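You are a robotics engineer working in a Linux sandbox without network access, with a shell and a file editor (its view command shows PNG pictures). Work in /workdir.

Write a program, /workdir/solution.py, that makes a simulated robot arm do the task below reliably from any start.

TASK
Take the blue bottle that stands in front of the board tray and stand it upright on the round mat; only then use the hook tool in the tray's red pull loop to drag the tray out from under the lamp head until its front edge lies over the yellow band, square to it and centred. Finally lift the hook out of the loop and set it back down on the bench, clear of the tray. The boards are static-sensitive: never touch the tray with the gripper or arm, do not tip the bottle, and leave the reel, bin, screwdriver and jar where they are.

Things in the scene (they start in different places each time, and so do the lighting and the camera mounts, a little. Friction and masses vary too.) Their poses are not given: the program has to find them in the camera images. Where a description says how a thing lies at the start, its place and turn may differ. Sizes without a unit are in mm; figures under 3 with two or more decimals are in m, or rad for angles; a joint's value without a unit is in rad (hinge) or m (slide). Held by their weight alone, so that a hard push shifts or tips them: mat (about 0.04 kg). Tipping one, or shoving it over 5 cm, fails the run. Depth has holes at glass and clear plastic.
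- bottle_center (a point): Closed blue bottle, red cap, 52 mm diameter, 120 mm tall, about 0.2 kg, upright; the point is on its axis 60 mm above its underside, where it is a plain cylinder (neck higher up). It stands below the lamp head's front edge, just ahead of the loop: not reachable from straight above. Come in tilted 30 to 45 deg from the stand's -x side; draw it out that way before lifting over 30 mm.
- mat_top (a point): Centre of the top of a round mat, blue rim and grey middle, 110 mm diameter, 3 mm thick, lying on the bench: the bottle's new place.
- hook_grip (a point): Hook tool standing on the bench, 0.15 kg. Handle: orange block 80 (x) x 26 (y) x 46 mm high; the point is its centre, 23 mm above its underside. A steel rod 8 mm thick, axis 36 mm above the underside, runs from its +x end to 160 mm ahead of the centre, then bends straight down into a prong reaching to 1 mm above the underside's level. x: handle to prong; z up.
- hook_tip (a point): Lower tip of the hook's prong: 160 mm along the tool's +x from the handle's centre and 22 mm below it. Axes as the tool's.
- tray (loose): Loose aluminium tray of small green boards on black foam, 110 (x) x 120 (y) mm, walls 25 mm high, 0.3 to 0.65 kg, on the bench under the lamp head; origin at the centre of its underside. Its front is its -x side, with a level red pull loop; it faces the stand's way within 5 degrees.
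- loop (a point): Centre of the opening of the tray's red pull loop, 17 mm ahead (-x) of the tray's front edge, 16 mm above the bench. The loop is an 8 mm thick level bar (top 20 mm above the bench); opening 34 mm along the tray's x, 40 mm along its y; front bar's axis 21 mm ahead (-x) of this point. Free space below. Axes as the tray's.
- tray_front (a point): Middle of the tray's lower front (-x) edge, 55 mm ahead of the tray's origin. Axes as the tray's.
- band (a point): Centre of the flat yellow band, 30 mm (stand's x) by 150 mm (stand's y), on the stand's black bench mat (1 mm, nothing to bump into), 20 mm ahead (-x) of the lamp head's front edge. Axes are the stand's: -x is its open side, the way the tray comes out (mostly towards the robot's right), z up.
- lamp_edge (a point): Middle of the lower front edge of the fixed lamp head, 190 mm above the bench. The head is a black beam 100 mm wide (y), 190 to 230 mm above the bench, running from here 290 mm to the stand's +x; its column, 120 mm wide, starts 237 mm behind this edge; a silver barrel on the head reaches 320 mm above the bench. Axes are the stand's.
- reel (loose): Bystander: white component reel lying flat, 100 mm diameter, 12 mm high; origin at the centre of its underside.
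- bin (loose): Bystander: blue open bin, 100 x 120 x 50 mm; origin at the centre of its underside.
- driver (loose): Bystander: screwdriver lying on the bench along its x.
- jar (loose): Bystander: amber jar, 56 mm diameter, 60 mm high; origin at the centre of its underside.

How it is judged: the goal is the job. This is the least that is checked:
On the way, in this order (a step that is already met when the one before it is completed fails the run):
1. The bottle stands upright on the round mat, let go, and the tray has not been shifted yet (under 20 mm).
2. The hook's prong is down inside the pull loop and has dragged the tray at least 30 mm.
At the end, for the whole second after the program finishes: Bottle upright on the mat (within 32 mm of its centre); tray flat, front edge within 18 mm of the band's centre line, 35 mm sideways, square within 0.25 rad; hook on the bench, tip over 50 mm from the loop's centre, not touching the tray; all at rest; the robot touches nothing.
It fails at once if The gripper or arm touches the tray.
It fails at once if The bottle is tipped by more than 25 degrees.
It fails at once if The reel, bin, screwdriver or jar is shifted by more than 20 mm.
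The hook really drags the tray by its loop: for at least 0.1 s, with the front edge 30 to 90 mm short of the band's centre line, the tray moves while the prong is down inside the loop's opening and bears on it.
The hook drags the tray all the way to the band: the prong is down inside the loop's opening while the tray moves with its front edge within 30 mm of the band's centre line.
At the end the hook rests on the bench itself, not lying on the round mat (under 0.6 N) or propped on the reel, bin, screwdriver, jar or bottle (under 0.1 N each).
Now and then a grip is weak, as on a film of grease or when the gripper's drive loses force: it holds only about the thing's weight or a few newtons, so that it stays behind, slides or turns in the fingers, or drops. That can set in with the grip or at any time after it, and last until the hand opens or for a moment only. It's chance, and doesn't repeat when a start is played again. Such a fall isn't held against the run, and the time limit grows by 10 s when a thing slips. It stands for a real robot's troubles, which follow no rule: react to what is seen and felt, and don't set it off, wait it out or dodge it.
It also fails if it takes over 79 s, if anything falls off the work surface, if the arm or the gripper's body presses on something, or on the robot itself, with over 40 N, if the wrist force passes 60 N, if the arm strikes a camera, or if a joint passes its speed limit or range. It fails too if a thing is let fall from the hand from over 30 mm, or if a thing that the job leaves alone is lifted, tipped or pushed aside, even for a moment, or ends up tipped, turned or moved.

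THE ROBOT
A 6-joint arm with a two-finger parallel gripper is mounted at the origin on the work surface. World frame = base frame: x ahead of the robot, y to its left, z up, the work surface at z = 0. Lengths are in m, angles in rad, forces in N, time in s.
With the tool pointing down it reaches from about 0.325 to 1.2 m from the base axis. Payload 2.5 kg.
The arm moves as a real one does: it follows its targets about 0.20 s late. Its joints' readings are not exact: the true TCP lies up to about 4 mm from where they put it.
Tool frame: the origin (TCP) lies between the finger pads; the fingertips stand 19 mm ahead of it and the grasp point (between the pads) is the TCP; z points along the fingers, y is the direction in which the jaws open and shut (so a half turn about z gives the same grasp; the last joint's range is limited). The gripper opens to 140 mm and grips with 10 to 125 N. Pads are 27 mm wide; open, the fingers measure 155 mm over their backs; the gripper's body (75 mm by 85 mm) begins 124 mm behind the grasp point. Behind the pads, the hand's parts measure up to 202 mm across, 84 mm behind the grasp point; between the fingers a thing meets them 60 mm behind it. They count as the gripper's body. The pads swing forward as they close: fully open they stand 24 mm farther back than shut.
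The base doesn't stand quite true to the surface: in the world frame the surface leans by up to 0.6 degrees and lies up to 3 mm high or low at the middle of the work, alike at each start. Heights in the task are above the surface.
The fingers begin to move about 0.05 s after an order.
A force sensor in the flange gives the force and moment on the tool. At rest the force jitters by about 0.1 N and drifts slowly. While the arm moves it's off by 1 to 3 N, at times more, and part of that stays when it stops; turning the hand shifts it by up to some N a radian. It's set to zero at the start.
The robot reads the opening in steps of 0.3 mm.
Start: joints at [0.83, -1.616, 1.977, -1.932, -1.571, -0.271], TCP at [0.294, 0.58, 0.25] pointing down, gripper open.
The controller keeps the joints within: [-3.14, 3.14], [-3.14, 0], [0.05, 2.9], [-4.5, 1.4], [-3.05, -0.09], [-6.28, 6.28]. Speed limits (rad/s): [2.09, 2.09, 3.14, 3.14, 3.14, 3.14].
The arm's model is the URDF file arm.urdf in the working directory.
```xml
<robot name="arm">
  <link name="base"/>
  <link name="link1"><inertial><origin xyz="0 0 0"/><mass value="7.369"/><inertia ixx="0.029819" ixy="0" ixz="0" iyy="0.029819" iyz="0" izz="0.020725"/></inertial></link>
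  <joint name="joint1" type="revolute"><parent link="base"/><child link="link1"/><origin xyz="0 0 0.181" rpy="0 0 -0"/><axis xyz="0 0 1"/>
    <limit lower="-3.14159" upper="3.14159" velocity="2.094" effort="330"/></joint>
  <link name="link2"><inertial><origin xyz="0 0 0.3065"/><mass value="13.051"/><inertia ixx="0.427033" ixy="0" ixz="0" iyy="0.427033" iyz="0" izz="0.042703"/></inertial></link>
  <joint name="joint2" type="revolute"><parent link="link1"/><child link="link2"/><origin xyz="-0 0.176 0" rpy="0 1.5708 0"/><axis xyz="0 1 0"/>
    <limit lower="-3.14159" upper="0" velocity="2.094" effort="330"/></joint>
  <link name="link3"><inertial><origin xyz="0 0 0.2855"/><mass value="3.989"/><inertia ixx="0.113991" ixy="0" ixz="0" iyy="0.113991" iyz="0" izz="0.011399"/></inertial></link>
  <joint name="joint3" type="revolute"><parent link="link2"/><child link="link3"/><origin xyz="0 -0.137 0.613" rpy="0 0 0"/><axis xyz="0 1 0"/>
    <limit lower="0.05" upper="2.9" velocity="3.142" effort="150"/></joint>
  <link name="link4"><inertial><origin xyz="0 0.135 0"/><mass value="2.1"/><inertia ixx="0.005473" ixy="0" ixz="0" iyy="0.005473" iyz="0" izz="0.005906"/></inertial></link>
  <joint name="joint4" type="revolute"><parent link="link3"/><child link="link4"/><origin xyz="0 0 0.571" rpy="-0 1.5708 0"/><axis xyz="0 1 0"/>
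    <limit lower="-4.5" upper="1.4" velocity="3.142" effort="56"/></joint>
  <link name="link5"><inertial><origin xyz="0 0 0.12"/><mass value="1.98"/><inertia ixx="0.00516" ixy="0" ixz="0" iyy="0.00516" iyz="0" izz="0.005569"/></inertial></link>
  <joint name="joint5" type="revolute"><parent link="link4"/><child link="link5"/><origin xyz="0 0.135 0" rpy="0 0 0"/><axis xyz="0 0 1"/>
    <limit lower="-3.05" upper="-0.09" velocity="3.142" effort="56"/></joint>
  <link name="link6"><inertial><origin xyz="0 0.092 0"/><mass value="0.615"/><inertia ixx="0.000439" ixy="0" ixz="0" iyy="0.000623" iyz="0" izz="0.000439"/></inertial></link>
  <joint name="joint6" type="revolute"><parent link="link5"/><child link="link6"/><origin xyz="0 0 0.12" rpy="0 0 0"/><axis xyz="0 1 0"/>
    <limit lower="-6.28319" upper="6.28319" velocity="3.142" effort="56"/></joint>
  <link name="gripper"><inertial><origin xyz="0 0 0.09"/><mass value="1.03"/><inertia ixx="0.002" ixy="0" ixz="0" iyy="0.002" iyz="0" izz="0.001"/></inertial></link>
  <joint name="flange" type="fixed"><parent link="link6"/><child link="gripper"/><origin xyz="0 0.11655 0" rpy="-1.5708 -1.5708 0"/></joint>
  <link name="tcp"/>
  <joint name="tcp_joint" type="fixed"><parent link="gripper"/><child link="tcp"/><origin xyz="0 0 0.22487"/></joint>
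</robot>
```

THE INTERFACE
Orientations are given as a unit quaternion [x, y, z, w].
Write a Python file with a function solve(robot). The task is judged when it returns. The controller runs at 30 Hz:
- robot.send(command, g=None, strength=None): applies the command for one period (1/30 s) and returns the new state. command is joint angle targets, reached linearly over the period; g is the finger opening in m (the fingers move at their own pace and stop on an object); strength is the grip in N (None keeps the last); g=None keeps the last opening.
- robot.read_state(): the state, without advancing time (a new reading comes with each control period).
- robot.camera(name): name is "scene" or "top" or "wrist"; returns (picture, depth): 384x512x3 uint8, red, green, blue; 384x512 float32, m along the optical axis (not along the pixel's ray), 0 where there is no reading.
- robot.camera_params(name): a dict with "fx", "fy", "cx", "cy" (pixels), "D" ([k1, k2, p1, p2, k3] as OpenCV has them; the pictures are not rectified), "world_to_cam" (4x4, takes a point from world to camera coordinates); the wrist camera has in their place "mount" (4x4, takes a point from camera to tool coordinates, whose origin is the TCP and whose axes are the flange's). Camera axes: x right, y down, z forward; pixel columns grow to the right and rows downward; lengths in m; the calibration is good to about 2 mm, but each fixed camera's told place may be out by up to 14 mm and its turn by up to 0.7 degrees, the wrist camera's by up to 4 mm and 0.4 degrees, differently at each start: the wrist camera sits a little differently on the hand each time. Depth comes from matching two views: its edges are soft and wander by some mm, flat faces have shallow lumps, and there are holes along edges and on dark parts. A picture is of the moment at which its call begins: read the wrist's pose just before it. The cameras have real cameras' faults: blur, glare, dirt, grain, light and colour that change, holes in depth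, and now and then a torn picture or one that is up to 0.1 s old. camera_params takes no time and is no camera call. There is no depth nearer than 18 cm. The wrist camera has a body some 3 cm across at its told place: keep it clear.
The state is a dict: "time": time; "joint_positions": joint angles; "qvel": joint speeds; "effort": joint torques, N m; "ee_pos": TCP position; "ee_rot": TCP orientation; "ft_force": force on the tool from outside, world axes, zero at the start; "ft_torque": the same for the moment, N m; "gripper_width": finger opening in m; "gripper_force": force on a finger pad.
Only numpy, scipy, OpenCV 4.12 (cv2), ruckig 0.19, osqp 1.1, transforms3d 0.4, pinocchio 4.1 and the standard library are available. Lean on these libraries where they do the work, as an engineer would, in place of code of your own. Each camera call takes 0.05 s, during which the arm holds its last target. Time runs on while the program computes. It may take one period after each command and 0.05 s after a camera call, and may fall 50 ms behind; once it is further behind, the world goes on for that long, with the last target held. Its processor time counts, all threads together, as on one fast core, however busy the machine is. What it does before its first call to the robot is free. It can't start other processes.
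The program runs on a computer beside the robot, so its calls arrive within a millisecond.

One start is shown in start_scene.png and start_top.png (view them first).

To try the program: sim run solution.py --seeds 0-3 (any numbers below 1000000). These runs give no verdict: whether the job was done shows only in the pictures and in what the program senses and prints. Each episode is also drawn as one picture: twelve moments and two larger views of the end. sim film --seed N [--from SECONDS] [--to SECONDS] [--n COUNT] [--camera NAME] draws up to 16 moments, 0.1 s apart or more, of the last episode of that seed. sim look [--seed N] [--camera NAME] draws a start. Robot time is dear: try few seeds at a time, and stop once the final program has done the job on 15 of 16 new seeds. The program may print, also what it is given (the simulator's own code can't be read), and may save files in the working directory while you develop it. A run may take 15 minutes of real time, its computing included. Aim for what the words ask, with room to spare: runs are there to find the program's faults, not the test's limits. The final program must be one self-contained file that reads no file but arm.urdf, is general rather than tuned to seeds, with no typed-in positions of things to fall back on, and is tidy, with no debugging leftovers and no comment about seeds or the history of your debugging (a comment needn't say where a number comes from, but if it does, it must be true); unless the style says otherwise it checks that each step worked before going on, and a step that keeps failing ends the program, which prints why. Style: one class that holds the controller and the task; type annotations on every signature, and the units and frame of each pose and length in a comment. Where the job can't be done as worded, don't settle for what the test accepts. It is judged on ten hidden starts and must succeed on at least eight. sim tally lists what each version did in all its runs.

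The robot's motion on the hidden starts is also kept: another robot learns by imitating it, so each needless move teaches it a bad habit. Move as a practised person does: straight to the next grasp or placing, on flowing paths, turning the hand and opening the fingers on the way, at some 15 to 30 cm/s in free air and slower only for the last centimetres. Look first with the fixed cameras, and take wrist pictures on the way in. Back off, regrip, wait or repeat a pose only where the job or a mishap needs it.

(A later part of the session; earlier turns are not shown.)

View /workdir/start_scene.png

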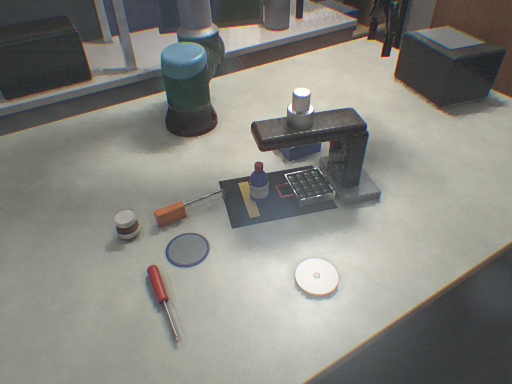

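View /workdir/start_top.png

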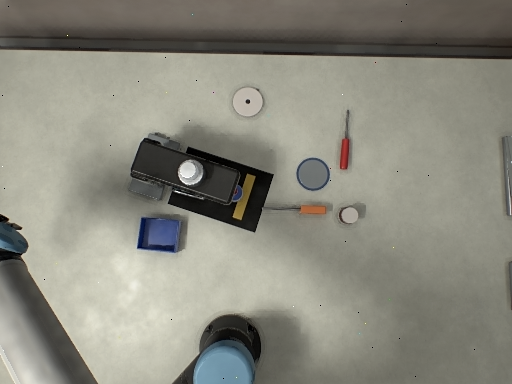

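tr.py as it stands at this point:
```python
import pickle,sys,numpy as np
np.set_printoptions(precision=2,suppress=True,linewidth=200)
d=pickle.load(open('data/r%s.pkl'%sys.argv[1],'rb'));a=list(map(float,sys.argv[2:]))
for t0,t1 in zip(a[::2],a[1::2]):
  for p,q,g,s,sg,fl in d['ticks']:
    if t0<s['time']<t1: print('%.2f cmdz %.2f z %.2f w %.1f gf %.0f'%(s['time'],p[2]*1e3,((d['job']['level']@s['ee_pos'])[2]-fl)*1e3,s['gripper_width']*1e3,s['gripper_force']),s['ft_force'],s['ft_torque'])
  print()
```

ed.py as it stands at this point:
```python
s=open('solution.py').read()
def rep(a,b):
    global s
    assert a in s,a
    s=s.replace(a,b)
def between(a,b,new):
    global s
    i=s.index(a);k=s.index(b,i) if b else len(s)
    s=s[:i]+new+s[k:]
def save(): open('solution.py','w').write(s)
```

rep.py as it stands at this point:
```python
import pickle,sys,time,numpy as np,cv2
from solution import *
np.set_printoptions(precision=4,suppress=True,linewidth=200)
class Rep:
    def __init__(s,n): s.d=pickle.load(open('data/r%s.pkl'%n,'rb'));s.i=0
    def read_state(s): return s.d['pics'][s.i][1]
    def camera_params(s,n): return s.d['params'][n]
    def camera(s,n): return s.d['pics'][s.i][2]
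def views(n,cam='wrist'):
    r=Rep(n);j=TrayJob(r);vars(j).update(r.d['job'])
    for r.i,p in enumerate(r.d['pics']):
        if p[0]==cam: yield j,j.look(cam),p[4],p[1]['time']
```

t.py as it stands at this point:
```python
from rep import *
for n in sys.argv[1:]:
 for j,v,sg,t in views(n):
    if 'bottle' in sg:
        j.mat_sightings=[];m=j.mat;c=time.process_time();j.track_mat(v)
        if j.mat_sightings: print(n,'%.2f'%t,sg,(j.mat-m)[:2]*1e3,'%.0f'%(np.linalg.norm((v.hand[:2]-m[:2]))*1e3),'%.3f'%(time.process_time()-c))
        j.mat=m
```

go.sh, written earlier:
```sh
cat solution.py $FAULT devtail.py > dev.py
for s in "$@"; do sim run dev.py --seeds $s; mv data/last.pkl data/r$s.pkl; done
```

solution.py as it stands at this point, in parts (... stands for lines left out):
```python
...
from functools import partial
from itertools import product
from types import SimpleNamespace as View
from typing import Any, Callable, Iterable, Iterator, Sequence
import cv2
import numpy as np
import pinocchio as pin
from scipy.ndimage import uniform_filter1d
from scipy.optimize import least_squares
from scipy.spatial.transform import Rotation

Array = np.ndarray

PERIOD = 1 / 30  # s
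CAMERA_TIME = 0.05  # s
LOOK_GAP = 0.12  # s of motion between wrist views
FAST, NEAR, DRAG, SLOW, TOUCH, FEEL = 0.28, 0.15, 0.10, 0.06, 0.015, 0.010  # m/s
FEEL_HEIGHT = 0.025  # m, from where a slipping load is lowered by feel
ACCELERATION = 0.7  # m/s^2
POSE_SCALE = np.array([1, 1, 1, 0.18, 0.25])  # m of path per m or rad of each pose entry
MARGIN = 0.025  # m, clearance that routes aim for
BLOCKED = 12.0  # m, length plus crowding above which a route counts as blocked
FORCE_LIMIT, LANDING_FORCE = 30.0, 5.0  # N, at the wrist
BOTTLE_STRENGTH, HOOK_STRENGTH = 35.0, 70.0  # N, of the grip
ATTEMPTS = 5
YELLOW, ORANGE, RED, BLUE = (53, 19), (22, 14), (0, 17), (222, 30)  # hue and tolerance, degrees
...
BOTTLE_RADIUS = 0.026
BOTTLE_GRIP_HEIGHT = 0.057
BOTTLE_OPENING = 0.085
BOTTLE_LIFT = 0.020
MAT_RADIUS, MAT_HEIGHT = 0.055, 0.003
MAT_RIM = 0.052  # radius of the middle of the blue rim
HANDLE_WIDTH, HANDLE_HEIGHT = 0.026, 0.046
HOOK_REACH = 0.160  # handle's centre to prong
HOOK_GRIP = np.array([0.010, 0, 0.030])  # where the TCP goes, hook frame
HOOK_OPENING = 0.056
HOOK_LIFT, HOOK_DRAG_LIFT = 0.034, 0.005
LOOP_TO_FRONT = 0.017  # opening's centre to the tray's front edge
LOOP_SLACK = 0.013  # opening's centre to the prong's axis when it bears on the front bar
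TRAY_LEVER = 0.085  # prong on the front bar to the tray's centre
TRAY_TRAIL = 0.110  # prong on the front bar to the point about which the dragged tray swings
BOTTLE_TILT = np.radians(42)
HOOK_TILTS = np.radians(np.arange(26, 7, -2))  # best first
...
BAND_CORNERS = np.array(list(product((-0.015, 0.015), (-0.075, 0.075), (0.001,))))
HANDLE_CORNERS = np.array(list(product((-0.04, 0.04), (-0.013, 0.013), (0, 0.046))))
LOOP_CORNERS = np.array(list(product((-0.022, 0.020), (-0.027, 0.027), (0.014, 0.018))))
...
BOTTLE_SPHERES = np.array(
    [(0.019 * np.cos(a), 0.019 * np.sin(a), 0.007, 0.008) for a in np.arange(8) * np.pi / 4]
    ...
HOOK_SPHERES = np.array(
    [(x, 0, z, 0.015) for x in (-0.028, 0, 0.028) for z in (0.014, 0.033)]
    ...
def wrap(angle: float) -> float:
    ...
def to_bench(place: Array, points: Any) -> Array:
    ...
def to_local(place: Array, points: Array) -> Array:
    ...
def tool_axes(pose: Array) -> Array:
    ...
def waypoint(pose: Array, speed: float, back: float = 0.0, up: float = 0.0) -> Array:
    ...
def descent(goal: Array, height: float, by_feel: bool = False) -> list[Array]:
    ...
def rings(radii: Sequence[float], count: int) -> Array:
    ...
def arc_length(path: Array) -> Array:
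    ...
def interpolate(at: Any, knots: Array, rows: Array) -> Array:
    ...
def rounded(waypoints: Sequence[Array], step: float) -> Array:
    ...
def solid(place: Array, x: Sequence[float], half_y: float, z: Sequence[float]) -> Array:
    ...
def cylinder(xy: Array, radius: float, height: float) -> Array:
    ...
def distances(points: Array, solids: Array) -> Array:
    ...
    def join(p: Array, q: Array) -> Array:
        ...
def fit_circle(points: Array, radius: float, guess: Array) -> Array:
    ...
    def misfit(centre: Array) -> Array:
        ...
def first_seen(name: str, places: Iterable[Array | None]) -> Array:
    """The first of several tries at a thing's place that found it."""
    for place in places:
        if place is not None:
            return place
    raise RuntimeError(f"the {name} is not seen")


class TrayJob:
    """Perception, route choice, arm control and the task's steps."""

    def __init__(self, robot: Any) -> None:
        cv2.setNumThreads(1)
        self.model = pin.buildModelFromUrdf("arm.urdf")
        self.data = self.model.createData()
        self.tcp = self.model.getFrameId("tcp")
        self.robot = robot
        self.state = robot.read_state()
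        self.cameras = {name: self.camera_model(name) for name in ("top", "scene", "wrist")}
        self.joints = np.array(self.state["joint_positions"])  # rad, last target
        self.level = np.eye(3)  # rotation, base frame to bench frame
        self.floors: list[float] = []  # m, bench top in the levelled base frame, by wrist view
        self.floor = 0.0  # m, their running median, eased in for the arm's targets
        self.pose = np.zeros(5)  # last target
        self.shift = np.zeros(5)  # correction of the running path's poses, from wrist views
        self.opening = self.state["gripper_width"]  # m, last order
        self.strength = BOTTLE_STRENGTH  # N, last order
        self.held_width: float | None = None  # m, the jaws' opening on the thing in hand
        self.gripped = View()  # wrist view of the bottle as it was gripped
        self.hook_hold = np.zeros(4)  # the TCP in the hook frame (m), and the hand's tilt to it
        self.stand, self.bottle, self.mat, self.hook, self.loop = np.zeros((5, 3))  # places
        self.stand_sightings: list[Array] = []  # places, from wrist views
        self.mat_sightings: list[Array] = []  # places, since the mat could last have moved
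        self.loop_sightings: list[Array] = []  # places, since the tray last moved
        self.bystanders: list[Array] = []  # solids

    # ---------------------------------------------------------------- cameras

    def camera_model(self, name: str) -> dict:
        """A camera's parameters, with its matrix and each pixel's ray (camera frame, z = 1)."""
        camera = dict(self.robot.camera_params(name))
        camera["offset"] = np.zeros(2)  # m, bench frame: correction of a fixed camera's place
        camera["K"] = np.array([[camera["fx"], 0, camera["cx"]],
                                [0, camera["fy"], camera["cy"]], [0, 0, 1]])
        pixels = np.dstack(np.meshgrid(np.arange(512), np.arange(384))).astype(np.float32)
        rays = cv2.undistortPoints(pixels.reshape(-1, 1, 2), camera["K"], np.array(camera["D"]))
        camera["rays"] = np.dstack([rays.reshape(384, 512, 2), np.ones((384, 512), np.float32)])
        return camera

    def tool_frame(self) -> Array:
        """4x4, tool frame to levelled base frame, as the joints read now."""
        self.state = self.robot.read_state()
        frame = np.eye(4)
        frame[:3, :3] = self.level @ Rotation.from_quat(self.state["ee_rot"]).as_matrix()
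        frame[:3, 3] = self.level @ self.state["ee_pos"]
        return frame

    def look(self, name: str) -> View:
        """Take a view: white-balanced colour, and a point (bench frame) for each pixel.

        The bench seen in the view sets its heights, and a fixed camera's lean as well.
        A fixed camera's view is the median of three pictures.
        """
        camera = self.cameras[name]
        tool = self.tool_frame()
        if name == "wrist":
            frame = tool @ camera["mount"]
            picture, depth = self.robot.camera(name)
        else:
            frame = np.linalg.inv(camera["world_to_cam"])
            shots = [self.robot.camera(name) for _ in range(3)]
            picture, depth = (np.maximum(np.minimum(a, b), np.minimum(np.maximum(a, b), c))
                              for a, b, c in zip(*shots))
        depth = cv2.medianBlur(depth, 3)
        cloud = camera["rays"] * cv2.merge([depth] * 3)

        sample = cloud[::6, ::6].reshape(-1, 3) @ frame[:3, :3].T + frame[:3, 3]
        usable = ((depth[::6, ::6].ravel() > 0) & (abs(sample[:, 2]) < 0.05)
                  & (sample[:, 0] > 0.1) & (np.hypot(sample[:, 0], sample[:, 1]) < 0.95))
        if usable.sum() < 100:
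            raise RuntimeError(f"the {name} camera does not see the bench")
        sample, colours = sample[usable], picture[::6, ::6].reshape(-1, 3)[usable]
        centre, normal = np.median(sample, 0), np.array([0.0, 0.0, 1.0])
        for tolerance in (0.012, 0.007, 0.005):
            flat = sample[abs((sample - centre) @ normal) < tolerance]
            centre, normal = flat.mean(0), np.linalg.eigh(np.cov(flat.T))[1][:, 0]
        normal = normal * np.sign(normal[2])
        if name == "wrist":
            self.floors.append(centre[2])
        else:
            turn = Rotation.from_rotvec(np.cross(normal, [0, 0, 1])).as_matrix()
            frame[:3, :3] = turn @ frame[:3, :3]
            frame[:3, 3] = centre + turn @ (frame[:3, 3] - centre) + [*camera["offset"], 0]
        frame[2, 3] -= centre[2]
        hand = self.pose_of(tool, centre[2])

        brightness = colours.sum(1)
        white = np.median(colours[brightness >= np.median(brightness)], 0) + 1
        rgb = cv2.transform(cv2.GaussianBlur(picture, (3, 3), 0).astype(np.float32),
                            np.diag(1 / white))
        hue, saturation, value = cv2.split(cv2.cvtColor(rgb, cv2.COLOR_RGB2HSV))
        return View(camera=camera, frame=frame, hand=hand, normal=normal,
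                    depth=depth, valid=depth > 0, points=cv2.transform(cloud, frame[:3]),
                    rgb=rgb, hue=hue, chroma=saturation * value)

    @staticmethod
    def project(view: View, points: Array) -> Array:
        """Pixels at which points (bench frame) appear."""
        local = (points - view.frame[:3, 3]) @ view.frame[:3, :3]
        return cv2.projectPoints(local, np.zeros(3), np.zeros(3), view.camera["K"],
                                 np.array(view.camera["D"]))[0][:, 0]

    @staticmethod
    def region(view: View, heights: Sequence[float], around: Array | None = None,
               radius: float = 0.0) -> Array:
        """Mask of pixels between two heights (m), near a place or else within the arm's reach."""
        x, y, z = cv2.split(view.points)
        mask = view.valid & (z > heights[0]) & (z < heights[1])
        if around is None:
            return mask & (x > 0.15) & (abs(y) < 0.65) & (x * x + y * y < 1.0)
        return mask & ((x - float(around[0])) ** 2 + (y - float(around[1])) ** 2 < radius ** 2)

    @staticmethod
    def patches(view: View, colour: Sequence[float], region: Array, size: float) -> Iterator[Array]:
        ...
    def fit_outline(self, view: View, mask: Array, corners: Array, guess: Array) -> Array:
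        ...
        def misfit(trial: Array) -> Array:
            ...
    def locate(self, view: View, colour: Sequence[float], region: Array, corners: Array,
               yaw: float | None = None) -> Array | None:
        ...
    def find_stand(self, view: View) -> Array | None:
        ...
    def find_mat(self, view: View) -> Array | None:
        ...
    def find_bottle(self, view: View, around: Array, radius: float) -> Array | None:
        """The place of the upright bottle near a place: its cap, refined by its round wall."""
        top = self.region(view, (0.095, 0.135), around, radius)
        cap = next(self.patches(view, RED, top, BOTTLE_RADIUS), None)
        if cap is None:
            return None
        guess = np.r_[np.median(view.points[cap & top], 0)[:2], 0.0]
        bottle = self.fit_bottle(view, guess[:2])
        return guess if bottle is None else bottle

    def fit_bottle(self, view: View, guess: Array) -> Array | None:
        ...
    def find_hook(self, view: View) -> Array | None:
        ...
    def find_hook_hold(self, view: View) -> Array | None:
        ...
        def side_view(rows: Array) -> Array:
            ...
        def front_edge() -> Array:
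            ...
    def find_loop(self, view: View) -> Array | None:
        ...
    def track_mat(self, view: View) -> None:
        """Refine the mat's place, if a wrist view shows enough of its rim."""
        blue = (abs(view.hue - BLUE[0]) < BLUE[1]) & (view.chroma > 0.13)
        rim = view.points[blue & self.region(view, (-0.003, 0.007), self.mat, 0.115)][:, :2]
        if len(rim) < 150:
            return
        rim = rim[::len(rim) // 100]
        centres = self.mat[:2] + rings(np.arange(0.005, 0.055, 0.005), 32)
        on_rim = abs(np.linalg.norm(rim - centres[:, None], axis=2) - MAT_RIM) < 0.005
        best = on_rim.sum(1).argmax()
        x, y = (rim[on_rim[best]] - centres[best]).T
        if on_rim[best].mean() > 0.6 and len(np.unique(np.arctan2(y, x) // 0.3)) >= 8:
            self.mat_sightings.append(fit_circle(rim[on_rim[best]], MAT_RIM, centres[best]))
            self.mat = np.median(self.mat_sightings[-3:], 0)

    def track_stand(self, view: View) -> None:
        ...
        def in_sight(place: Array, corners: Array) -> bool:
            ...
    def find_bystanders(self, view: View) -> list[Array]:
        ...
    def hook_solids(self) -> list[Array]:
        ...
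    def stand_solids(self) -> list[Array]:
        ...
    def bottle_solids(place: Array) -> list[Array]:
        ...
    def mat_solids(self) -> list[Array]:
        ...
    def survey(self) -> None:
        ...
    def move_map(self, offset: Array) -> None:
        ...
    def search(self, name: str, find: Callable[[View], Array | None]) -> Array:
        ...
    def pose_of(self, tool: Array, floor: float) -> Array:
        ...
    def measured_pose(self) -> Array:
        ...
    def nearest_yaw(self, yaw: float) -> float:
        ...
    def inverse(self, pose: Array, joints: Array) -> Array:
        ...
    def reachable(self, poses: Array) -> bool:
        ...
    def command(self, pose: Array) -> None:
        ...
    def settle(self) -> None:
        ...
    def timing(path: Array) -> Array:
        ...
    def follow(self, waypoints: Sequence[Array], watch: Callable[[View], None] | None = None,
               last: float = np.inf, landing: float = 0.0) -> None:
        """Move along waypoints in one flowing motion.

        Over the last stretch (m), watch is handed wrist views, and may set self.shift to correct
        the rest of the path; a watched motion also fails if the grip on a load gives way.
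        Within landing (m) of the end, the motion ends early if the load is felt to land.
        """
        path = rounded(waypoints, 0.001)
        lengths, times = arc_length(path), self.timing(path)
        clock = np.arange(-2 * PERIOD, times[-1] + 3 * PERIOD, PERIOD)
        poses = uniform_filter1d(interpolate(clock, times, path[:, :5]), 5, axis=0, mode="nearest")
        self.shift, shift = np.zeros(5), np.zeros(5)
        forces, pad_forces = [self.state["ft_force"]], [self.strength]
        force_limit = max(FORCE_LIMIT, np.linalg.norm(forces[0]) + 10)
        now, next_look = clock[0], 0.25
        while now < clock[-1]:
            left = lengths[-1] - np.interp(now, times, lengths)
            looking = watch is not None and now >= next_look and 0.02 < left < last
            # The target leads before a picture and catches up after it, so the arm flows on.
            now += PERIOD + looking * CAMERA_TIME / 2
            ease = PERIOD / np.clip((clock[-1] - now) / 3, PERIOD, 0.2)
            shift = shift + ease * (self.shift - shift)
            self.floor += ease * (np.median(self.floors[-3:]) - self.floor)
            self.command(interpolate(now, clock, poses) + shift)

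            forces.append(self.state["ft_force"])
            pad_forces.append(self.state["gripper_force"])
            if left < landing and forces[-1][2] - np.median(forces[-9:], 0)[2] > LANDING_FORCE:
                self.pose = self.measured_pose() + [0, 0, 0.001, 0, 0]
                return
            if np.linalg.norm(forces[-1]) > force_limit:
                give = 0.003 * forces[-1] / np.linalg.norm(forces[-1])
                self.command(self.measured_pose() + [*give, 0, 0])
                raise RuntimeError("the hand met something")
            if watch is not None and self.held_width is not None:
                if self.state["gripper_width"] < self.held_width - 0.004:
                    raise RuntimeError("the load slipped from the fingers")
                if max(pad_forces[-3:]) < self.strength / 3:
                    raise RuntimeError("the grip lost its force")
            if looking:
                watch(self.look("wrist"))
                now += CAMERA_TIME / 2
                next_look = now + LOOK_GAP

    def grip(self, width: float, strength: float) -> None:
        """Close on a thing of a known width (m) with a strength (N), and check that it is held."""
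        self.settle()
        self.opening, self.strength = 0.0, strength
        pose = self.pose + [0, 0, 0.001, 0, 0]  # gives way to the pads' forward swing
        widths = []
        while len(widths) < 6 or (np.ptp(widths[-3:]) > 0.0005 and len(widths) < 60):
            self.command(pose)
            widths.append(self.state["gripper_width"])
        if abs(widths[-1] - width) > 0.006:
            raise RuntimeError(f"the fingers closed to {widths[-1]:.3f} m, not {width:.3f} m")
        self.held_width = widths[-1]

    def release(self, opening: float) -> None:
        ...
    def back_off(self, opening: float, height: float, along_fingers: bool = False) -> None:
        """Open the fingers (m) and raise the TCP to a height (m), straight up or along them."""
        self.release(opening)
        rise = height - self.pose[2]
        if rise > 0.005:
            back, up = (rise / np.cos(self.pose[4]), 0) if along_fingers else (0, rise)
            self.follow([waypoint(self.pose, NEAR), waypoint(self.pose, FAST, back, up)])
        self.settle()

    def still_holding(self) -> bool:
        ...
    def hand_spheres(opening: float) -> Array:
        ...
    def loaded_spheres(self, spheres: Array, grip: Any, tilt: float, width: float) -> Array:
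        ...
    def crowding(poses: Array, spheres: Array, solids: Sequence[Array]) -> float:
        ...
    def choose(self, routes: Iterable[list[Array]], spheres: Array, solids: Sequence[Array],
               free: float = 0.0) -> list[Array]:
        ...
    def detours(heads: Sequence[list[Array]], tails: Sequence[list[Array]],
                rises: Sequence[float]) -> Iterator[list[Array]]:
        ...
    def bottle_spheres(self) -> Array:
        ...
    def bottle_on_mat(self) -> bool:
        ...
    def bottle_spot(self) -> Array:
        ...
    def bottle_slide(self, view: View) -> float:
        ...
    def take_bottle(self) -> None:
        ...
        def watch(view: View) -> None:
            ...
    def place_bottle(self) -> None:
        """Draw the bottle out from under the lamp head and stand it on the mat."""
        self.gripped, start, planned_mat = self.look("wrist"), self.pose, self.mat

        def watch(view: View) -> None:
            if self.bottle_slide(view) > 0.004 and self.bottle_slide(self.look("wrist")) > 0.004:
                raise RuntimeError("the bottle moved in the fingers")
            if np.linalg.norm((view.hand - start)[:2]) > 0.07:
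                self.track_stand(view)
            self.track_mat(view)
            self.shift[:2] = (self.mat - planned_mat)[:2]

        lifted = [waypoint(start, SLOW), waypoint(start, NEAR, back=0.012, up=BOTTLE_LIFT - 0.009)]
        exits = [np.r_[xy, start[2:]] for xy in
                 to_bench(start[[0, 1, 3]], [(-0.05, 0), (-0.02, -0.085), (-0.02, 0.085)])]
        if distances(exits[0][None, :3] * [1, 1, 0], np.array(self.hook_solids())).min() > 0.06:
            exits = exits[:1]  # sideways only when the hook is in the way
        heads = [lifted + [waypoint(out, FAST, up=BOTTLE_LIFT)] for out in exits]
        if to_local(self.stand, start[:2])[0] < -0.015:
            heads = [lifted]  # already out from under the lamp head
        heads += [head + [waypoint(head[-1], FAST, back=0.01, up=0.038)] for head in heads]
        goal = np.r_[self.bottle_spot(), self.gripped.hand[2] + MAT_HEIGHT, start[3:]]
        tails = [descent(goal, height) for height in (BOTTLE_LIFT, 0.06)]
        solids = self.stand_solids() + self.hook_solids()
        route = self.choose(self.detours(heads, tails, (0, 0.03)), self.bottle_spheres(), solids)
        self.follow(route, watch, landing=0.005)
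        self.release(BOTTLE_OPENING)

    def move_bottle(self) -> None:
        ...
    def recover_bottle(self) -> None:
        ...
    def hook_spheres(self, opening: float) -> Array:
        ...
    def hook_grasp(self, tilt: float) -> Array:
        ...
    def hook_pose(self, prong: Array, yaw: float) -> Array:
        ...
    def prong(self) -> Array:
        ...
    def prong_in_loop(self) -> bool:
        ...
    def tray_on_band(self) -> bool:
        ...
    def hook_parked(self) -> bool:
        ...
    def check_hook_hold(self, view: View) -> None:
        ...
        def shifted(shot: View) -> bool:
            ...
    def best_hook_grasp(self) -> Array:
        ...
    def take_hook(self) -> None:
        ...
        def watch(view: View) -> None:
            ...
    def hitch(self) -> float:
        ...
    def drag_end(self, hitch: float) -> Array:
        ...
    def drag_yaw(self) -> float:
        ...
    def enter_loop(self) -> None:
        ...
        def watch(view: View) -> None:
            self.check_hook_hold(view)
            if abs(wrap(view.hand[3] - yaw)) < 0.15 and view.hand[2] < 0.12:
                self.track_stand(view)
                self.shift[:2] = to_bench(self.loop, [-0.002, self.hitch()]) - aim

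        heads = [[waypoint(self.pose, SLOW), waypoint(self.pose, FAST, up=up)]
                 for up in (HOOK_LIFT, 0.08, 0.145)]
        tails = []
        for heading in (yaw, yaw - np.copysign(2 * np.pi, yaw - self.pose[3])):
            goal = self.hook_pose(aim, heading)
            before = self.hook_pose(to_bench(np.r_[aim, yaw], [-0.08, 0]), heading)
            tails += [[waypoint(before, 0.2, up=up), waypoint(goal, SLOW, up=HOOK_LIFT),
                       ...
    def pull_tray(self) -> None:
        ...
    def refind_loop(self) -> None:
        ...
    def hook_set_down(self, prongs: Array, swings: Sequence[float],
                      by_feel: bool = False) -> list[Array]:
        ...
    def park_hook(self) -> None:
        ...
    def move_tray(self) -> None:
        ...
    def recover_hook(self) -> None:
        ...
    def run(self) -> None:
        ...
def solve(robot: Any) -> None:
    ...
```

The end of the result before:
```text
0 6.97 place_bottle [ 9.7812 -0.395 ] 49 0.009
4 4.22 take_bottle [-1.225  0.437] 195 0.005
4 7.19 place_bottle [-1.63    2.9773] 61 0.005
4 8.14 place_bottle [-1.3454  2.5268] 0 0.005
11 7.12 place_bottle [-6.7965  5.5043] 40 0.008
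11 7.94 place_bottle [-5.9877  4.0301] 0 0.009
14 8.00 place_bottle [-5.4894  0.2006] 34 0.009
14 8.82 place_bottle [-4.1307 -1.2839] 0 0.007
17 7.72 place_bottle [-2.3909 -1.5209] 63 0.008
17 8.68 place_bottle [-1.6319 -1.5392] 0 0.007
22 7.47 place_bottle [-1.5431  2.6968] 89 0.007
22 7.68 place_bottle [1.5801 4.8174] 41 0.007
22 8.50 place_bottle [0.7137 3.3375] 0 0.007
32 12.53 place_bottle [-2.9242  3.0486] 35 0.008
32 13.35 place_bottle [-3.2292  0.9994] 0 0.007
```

```bash
cd /workdir; . ./mk.sh
mk "[('place_bottle',1.1,0.054,9),('enter_loop',1.2,0.030,0.3)]"; FAULT=f.py bash go.sh 2 | grep -v route
mk "[('place_bottle',0.9,0.0519,0.25),('enter_loop',1.5,0.0259,9)]"; FAULT=f.py bash go.sh 9 | grep -v route
```

```text
seed 2: ran (30.55 s, 0.42 s of it while the program computed)
  peaks (forces smoothed over 0.04 s; joint_speed as a share of its limit): {'wrist_N': 10.62, 'joint_speed': 0.69}
  printed:
    0.00 survey
    0.53 take_bottle
    5.33 place_bottle
       FAULT at 6.47
    Attempt 1 to move the bottle failed: the bottle moved in the fingers.
    6.71 recover_bottle
    10.99 take_bottle
    12.57 place_bottle
    14.24 pull_tray
    14.24 take_hook
    17.26 enter_loop
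       FAULT at 18.43
    Attempt 1 to move the tray failed: the hook moved in the fingers.
    18.81 recover_hook
    20.19 pull_tray
    20.19 take_hook
    21.89 enter_loop
    25.82 park_hook
    Done: bottle on the mat, tray on the band, hook on the bench.
    end 28.69
    AUDIT own front [ 3.89  0.39 -0.02] tilt 26 hold [0.0121 0.0015 0.031 ] tip-loop 83
    AUDIT scene front [1.51 1.04 0.01] bottle-mat [-1.  3.]
seed 2 drawn, picture: /workdir/pics/film_21_2.png
1 run
seed 9: ran (24.27 s, 0.2 s of it while the program computed)
  peaks (forces smoothed over 0.04 s; joint_speed as a share of its limit): {'wrist_N': 12.05, 'joint_speed': 0.43}
  printed:
    0.00 survey
    0.47 take_bottle
    5.03 place_bottle
       FAULT at 5.96
    Attempt 1 to move the bottle failed: the bottle moved in the fingers.
    6.41 recover_bottle
    8.14 take_bottle
    Attempt 2 to move the bottle failed: the fingers closed to 0.000 m, not 0.052 m.
    11.01 recover_bottle
    12.61 take_bottle
    Attempt 3 to move the bottle failed: the fingers closed to 0.000 m, not 0.052 m.
    14.78 recover_bottle
    16.52 take_bottle
    Attempt 4 to move the bottle failed: the fingers closed to 0.000 m, not 0.052 m.
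    18.66 recover_bottle
    20.41 take_bottle
    Attempt 5 to move the bottle failed: the fingers closed to 0.000 m, not 0.052 m.
    Stopping: could not move the bottle.
    end 22.54
    AUDIT own front [115.58  11.05   0.1 ] tilt 0 hold [0. 0. 0.] tip-loop 590
    AUDIT scene front [116.36  10.3    0.08] bottle-mat False
seed 9 drawn, picture: /workdir/pics/film_22_9.png
1 run
```

```bash
cd /workdir; cp $(sim film --seed 9 --from 5.9 --to 7.6 --n 12 --camera scene | grep -o '/workdir.*png') a.png; python3 show.py 9 5.8 12.7; python3 tr.py 9 5.9 7.2
```

View /workdir/a.png

View /workdir/m1.png

```text
5.96 cmdz 79.68 z 78.40 w 50.1 gf 35 [ 0.77 -1.14 -1.91] [-2.1   0.43 -0.11]
5.99 cmdz 79.84 z 78.68 w 50.1 gf 35 [ 0.84  1.84 -1.25] [-1.83  0.5   0.02]
6.03 cmdz 80.00 z 78.86 w 51.2 gf 9 [ 1.14  1.4  -1.92] [-1.88  0.52  0.03]
6.06 cmdz 80.15 z 79.06 w 51.8 gf 0 [ 0.73  0.24 -1.45] [-1.74  0.47  0.02]
6.09 cmdz 80.40 z 79.30 w 51.8 gf 0 [ 1.21  0.29 -0.  ] [-1.57  0.39 -0.02]
6.17 cmdz 80.53 z 79.83 w 51.8 gf 0 [ 1.18 -0.93 -0.93] [-1.64  0.19 -0.2 ]
6.21 cmdz 80.42 z 80.00 w 52.1 gf 2 [-0.91  1.93  2.01] [-0.64  0.51  0.22]
6.24 cmdz 80.10 z 80.15 w 52.1 gf 2 [-1.55  0.99  3.5 ] [-0.62  0.62  0.29]
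6.28 cmdz 79.50 z 80.24 w 52.1 gf 2 [-0.34  0.14  0.87] [-1.29  0.52  0.12]
6.31 cmdz 77.68 z 80.23 w 50.1 gf 24 [-0.44  1.88  2.92] [-0.51  0.42  0.19]
6.44 cmdz 77.68 z 79.60 w 49.2 gf 38 [-2.38  1.47 11.57] [2.08 0.37 0.59]
6.47 cmdz 77.68 z 79.30 w 49.2 gf 38 [-1.45  1.72 11.72] [1.97 0.48 0.66]
6.51 cmdz 77.68 z 79.03 w 49.2 gf 38 [-0.93  2.97 11.59] [2.   0.48 0.66]
6.54 cmdz 77.68 z 78.80 w 49.2 gf 38 [-1.65  3.15 11.16] [2.   0.48 0.66]
6.58 cmdz 77.68 z 78.62 w 49.2 gf 38 [-2.54  3.   10.74] [1.83 0.59 0.72]
6.61 cmdz 77.68 z 78.48 w 49.2 gf 38 [-2.57  2.67 10.2 ] [1.79 0.56 0.71]
6.64 cmdz 77.68 z 78.38 w 49.2 gf 38 [-2.53  3.   10.68] [1.76 0.52 0.66]
6.67 cmdz 77.68 z 78.30 w 49.2 gf 38 [-2.32  2.74 10.3 ] [1.73 0.52 0.66]
6.76 cmdz 77.68 z 78.19 w 49.2 gf 37 [-2.29  2.83 10.09] [1.8  0.55 0.7 ]
6.79 cmdz 77.68 z 78.15 w 51.8 gf 4 [-0.84  0.08  1.57] [-1.21  0.38  0.04]
6.83 cmdz 77.68 z 77.94 w 59.2 gf 0 [-0.11  0.35  0.28] [-1.58  0.41 -0.01]
6.86 cmdz 77.68 z 77.81 w 67.5 gf 0 [-0.24  0.25  0.02] [-1.57  0.41 -0.01]
6.89 cmdz 77.68 z 77.74 w 75.8 gf 0 [-0.26  0.07 -0.09] [-1.56  0.4  -0.01]
6.92 cmdz 77.68 z 77.72 w 83.5 gf 0 [-0.05  0.01  0.18] [-1.56  0.4  -0.01]
6.96 cmdz 77.77 z 77.60 w 84.9 gf 0 [-0.02 -0.16 -0.08] [-1.56  0.39 -0.02]
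6.99 cmdz 78.00 z 77.52 w 84.9 gf 0 [-0.45  0.08  0.07] [-1.56  0.39 -0.02]
7.03 cmdz 78.53 z 77.46 w 84.9 gf 0 [-0.04  0.29 -0.67] [-1.56  0.39 -0.02]
7.06 cmdz 79.45 z 77.49 w 84.9 gf 0 [-0.02  0.04 -0.16] [-1.56  0.4  -0.01]
7.09 cmdz 80.90 z 77.62 w 84.9 gf 0 [-0.22  0.45 -0.15] [-1.56  0.39 -0.02]
7.12 cmdz 82.89 z 77.87 w 84.9 gf 0 [-0.02  0.19 -0.66] [-1.56  0.39 -0.01]
7.16 cmdz 85.48 z 78.34 w 84.9 gf 0 [ 0.15  0.18 -0.71] [-1.56  0.39 -0.  ]
7.19 cmdz 88.66 z 79.12 w 84.9 gf 0 [ 0.55  0.1  -1.11] [-1.55  0.38 -0.01]
```

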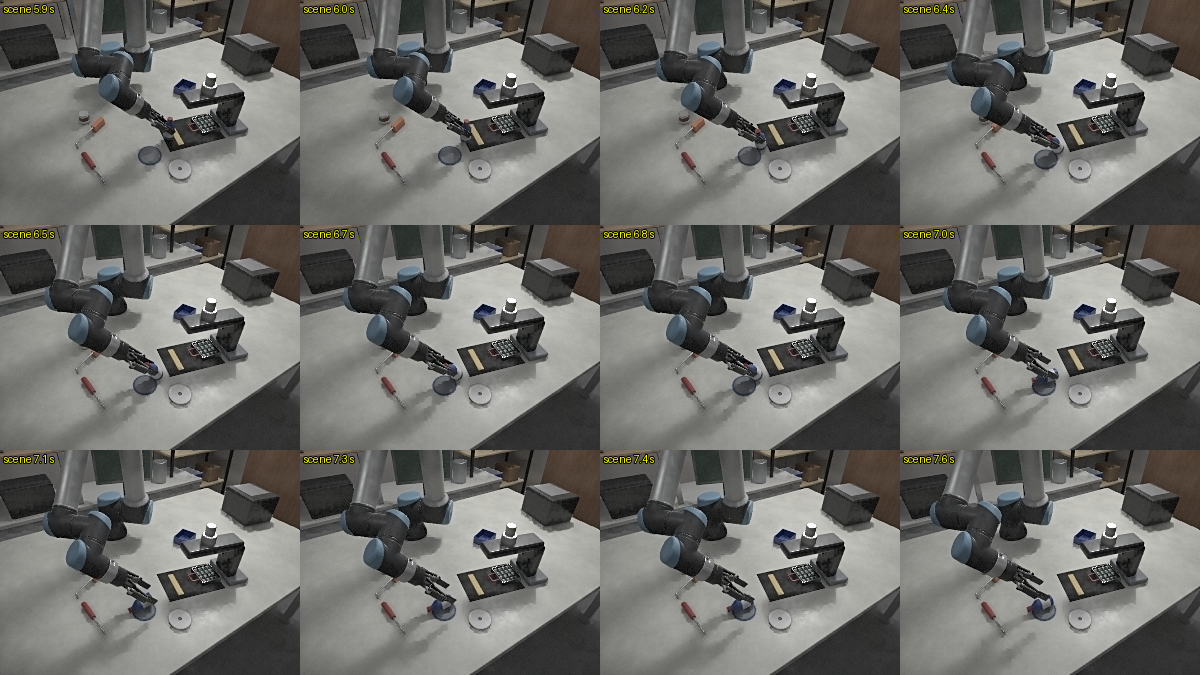

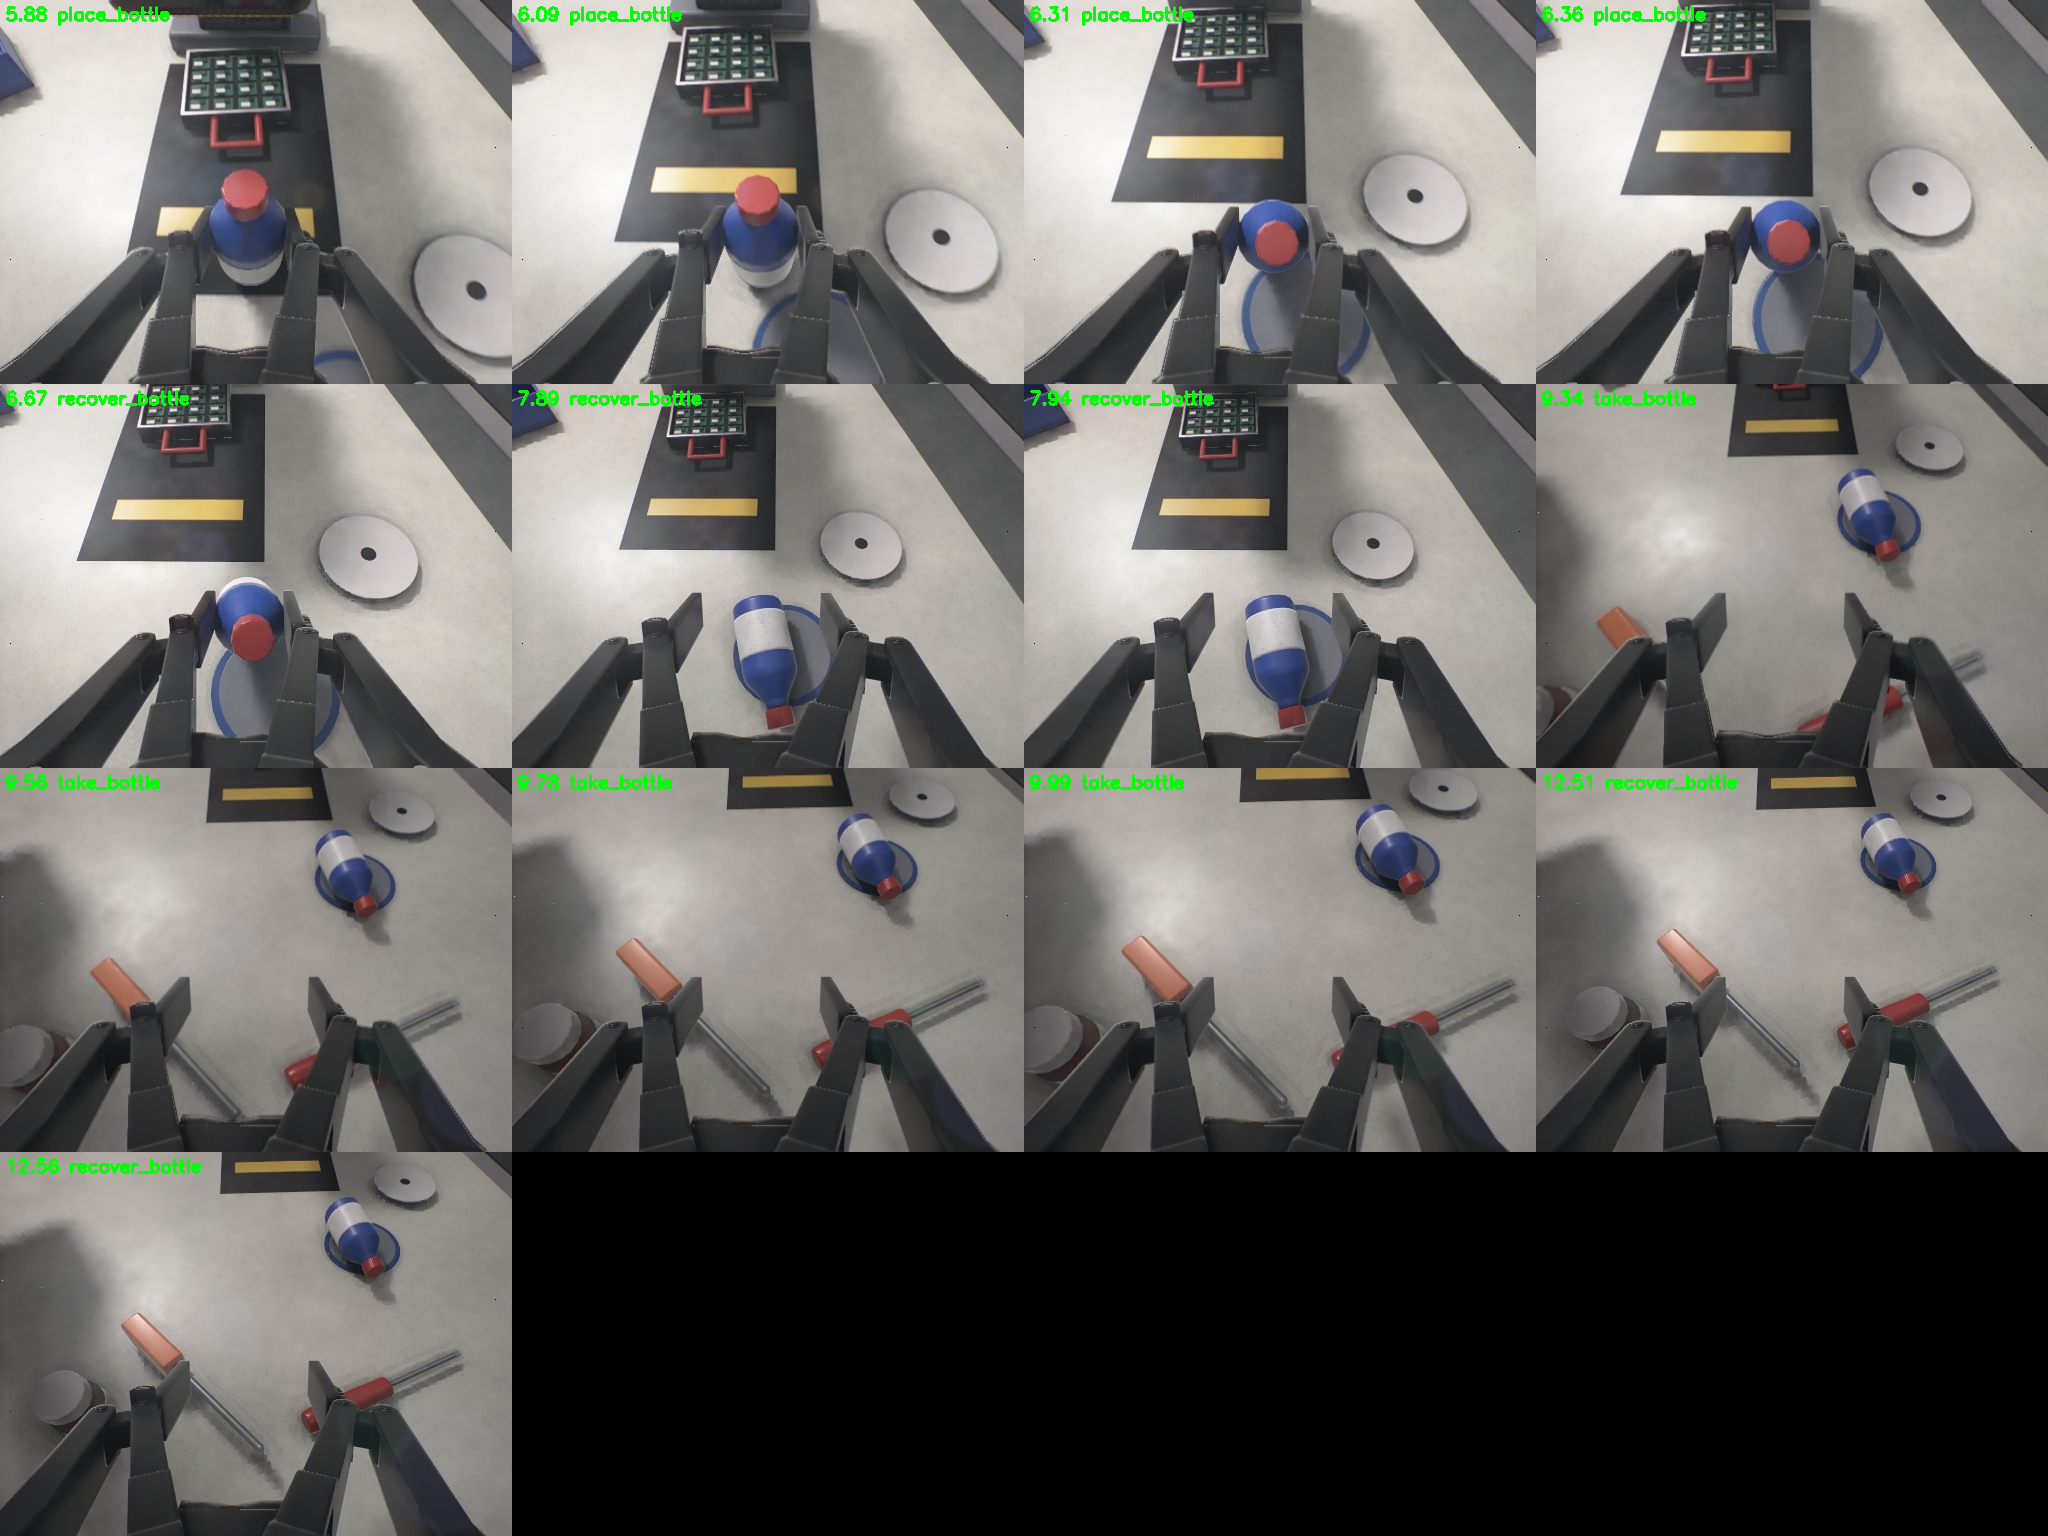

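```bash
cd /workdir; python3 - <<'E'
from ed import *
rep("FAST, NEAR, DRAG, SLOW, TOUCH, FEEL = 0.28, 0.15,","FAST, CARRY, NEAR, DRAG, SLOW, TOUCH, FEEL = 0.28, 0.19, 0.15,")
rep("waypoint(before, 0.2, up=up)","waypoint(before, CARRY, up=up)")
rep('''        self.follow(route, watch, landing=0.005)
        self.release(BOTTLE''','''        self.follow([waypoint(point, min(point[5], CARRY)) for point in route], watch, landing=0.005)
        self.release(BOTTLE''')
rep("max(pad_forces[-3:]) < self.strength / 3","max(pad_forces[-2:]) < self.strength / 2")
rep("give = 0.003","give = 0.005")
rep(''' > 0.004 and self.bottle_slide(self.look("wrist")) > 0.004:''',''' > 0.003:''')
rep('''    @staticmethod
    def timing(''','''    def brake(self) -> None:
        """Stop short of the last target, which runs ahead of the lagging arm."""
        self.command(0.7 * self.measured_pose() + 0.3 * self.pose)
        for _ in range(5):
            self.command(self.pose)
        self.settle()

    @staticmethod
    def timing(''')
rep('''        self.settle()
        if self.still_holding():''','''        self.brake()
        if self.still_holding():''')
rep('''        self.settle()
        hold =''','''        self.brake()
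        hold =''')
rep('''        bottle = self.fit_bottle(view, guess[:2])
''','''        if (self.blue(view) & self.region(view, (0.06, 0.105), guess, 0.035)).sum() < 10:
            return None
        bottle = self.fit_bottle(view, guess[:2])
''')
rep("its cap, refined by its round wall","a red cap on a blue shoulder")
rep('''        blue = (abs(view.hue - BLUE[0]) < BLUE[1]) & (view.chroma > 0.13)
        rim = view.points[blue & ''','''        rim = view.points[self.blue(view) & ''')
rep('''    @staticmethod
    def patches(''','''    @staticmethod
    def blue(view: View) -> Array:
        """Mask of the blue pixels."""
        return (abs(view.hue - BLUE[0]) < BLUE[1]) & (view.chroma > 0.13)

    @staticmethod
    def patches(''')
save()
E
cat > t.py <<'E'
from rep import *
for n in sys.argv[1:]:
 sl=[];H=[];fb=[];g=None
 for j,v,sg,t in views(n):
    held=j.state['gripper_force']>20
    if sg=='place_bottle' and held:
        if g is None: g=j.gripped=v
        sl.append(j.bottle_slide(v))
    if sg=='take_bottle': fb.append(j.find_bottle(v,v.hand,.3) is not None)
    if 'bottle' not in sg and held: H.append(j.find_hook_hold(v))
 print(n,'slide %.4f'%max(sl),fb,abs(np.array(H)-H[0]).max(0) if H else '')
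E
python3 t.py 0 4 11 14 17 9; python3 off.py | grep -c "bot None"; . ./mk.sh
mk "[('place_bottle',0.9,0.0519,0.25),('enter_loop',1.5,0.0259,9)]"; FAULT=f.py bash go.sh 9 | grep -v route
```

```text
0 slide 0.0003 [True, True, True] [0.001  0.0002 0.     0.0006]
4 slide 0.0004 [True, True, True] [0.0003 0.0002 0.     0.0026]
11 slide 0.0004 [True, True, True] [0.0006 0.0002 0.0001 0.0032]
14 slide 0.0005 [True, True, True] [0.0007 0.0002 0.0001 0.0019]
17 slide 0.0004 [True, True, True] [0.0004 0.0002 0.0001 0.0011]
9 slide 0.0171 [True, True, True, False, False, False, False, False, False, False, False, False, False, False, False, False, False, False, False] 
0
seed 9: ran (25.7 s, 0.23 s of it while the program computed)
  peaks (forces smoothed over 0.04 s; joint_speed as a share of its limit): {'wrist_N': 8.06, 'joint_speed': 0.47}
  printed:
    0.00 survey
    0.52 take_bottle
    5.07 place_bottle
       FAULT at 6.00
    Attempt 1 to move the bottle failed: the bottle moved in the fingers.
    6.18 recover_bottle
    7.77 take_bottle
    9.38 place_bottle
    11.23 pull_tray
    11.23 take_hook
    15.35 enter_loop
       FAULT at 16.88
    21.10 park_hook
    Done: bottle on the mat, tray on the band, hook on the bench.
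    end 23.93
    AUDIT own front [ 3.21 -0.35  0.01] tilt 21 hold [0.0119 0.0022 0.032 ] tip-loop 82
    AUDIT scene front [-0.09  0.04  0.01] bottle-mat [-0.  2.]
seed 9 drawn, picture: /workdir/pics/film_23_9.png
1 run
Traceback (most recent call last):
  File "/workdir/off.py", line 19, in <module>
    print(s,n[:3],st,'mat',L(j.find_mat(v)),'hook',L(h),'bot',L(j.find_bottle(v,st,.1)),'loop',L(j.find_loop(v,to_bench(st,[.11,0]),.08)),h if n=='top' else '','%.3f %.3f'%(t1-t,time.process_time()-t1))
                                                                                                 ~~~~~~~~~~~^^^^^^^^^^^^^^^^^^^^^^^^^^^^
TypeError: TrayJob.find_loop() takes 2 positional arguments but 4 were given
```

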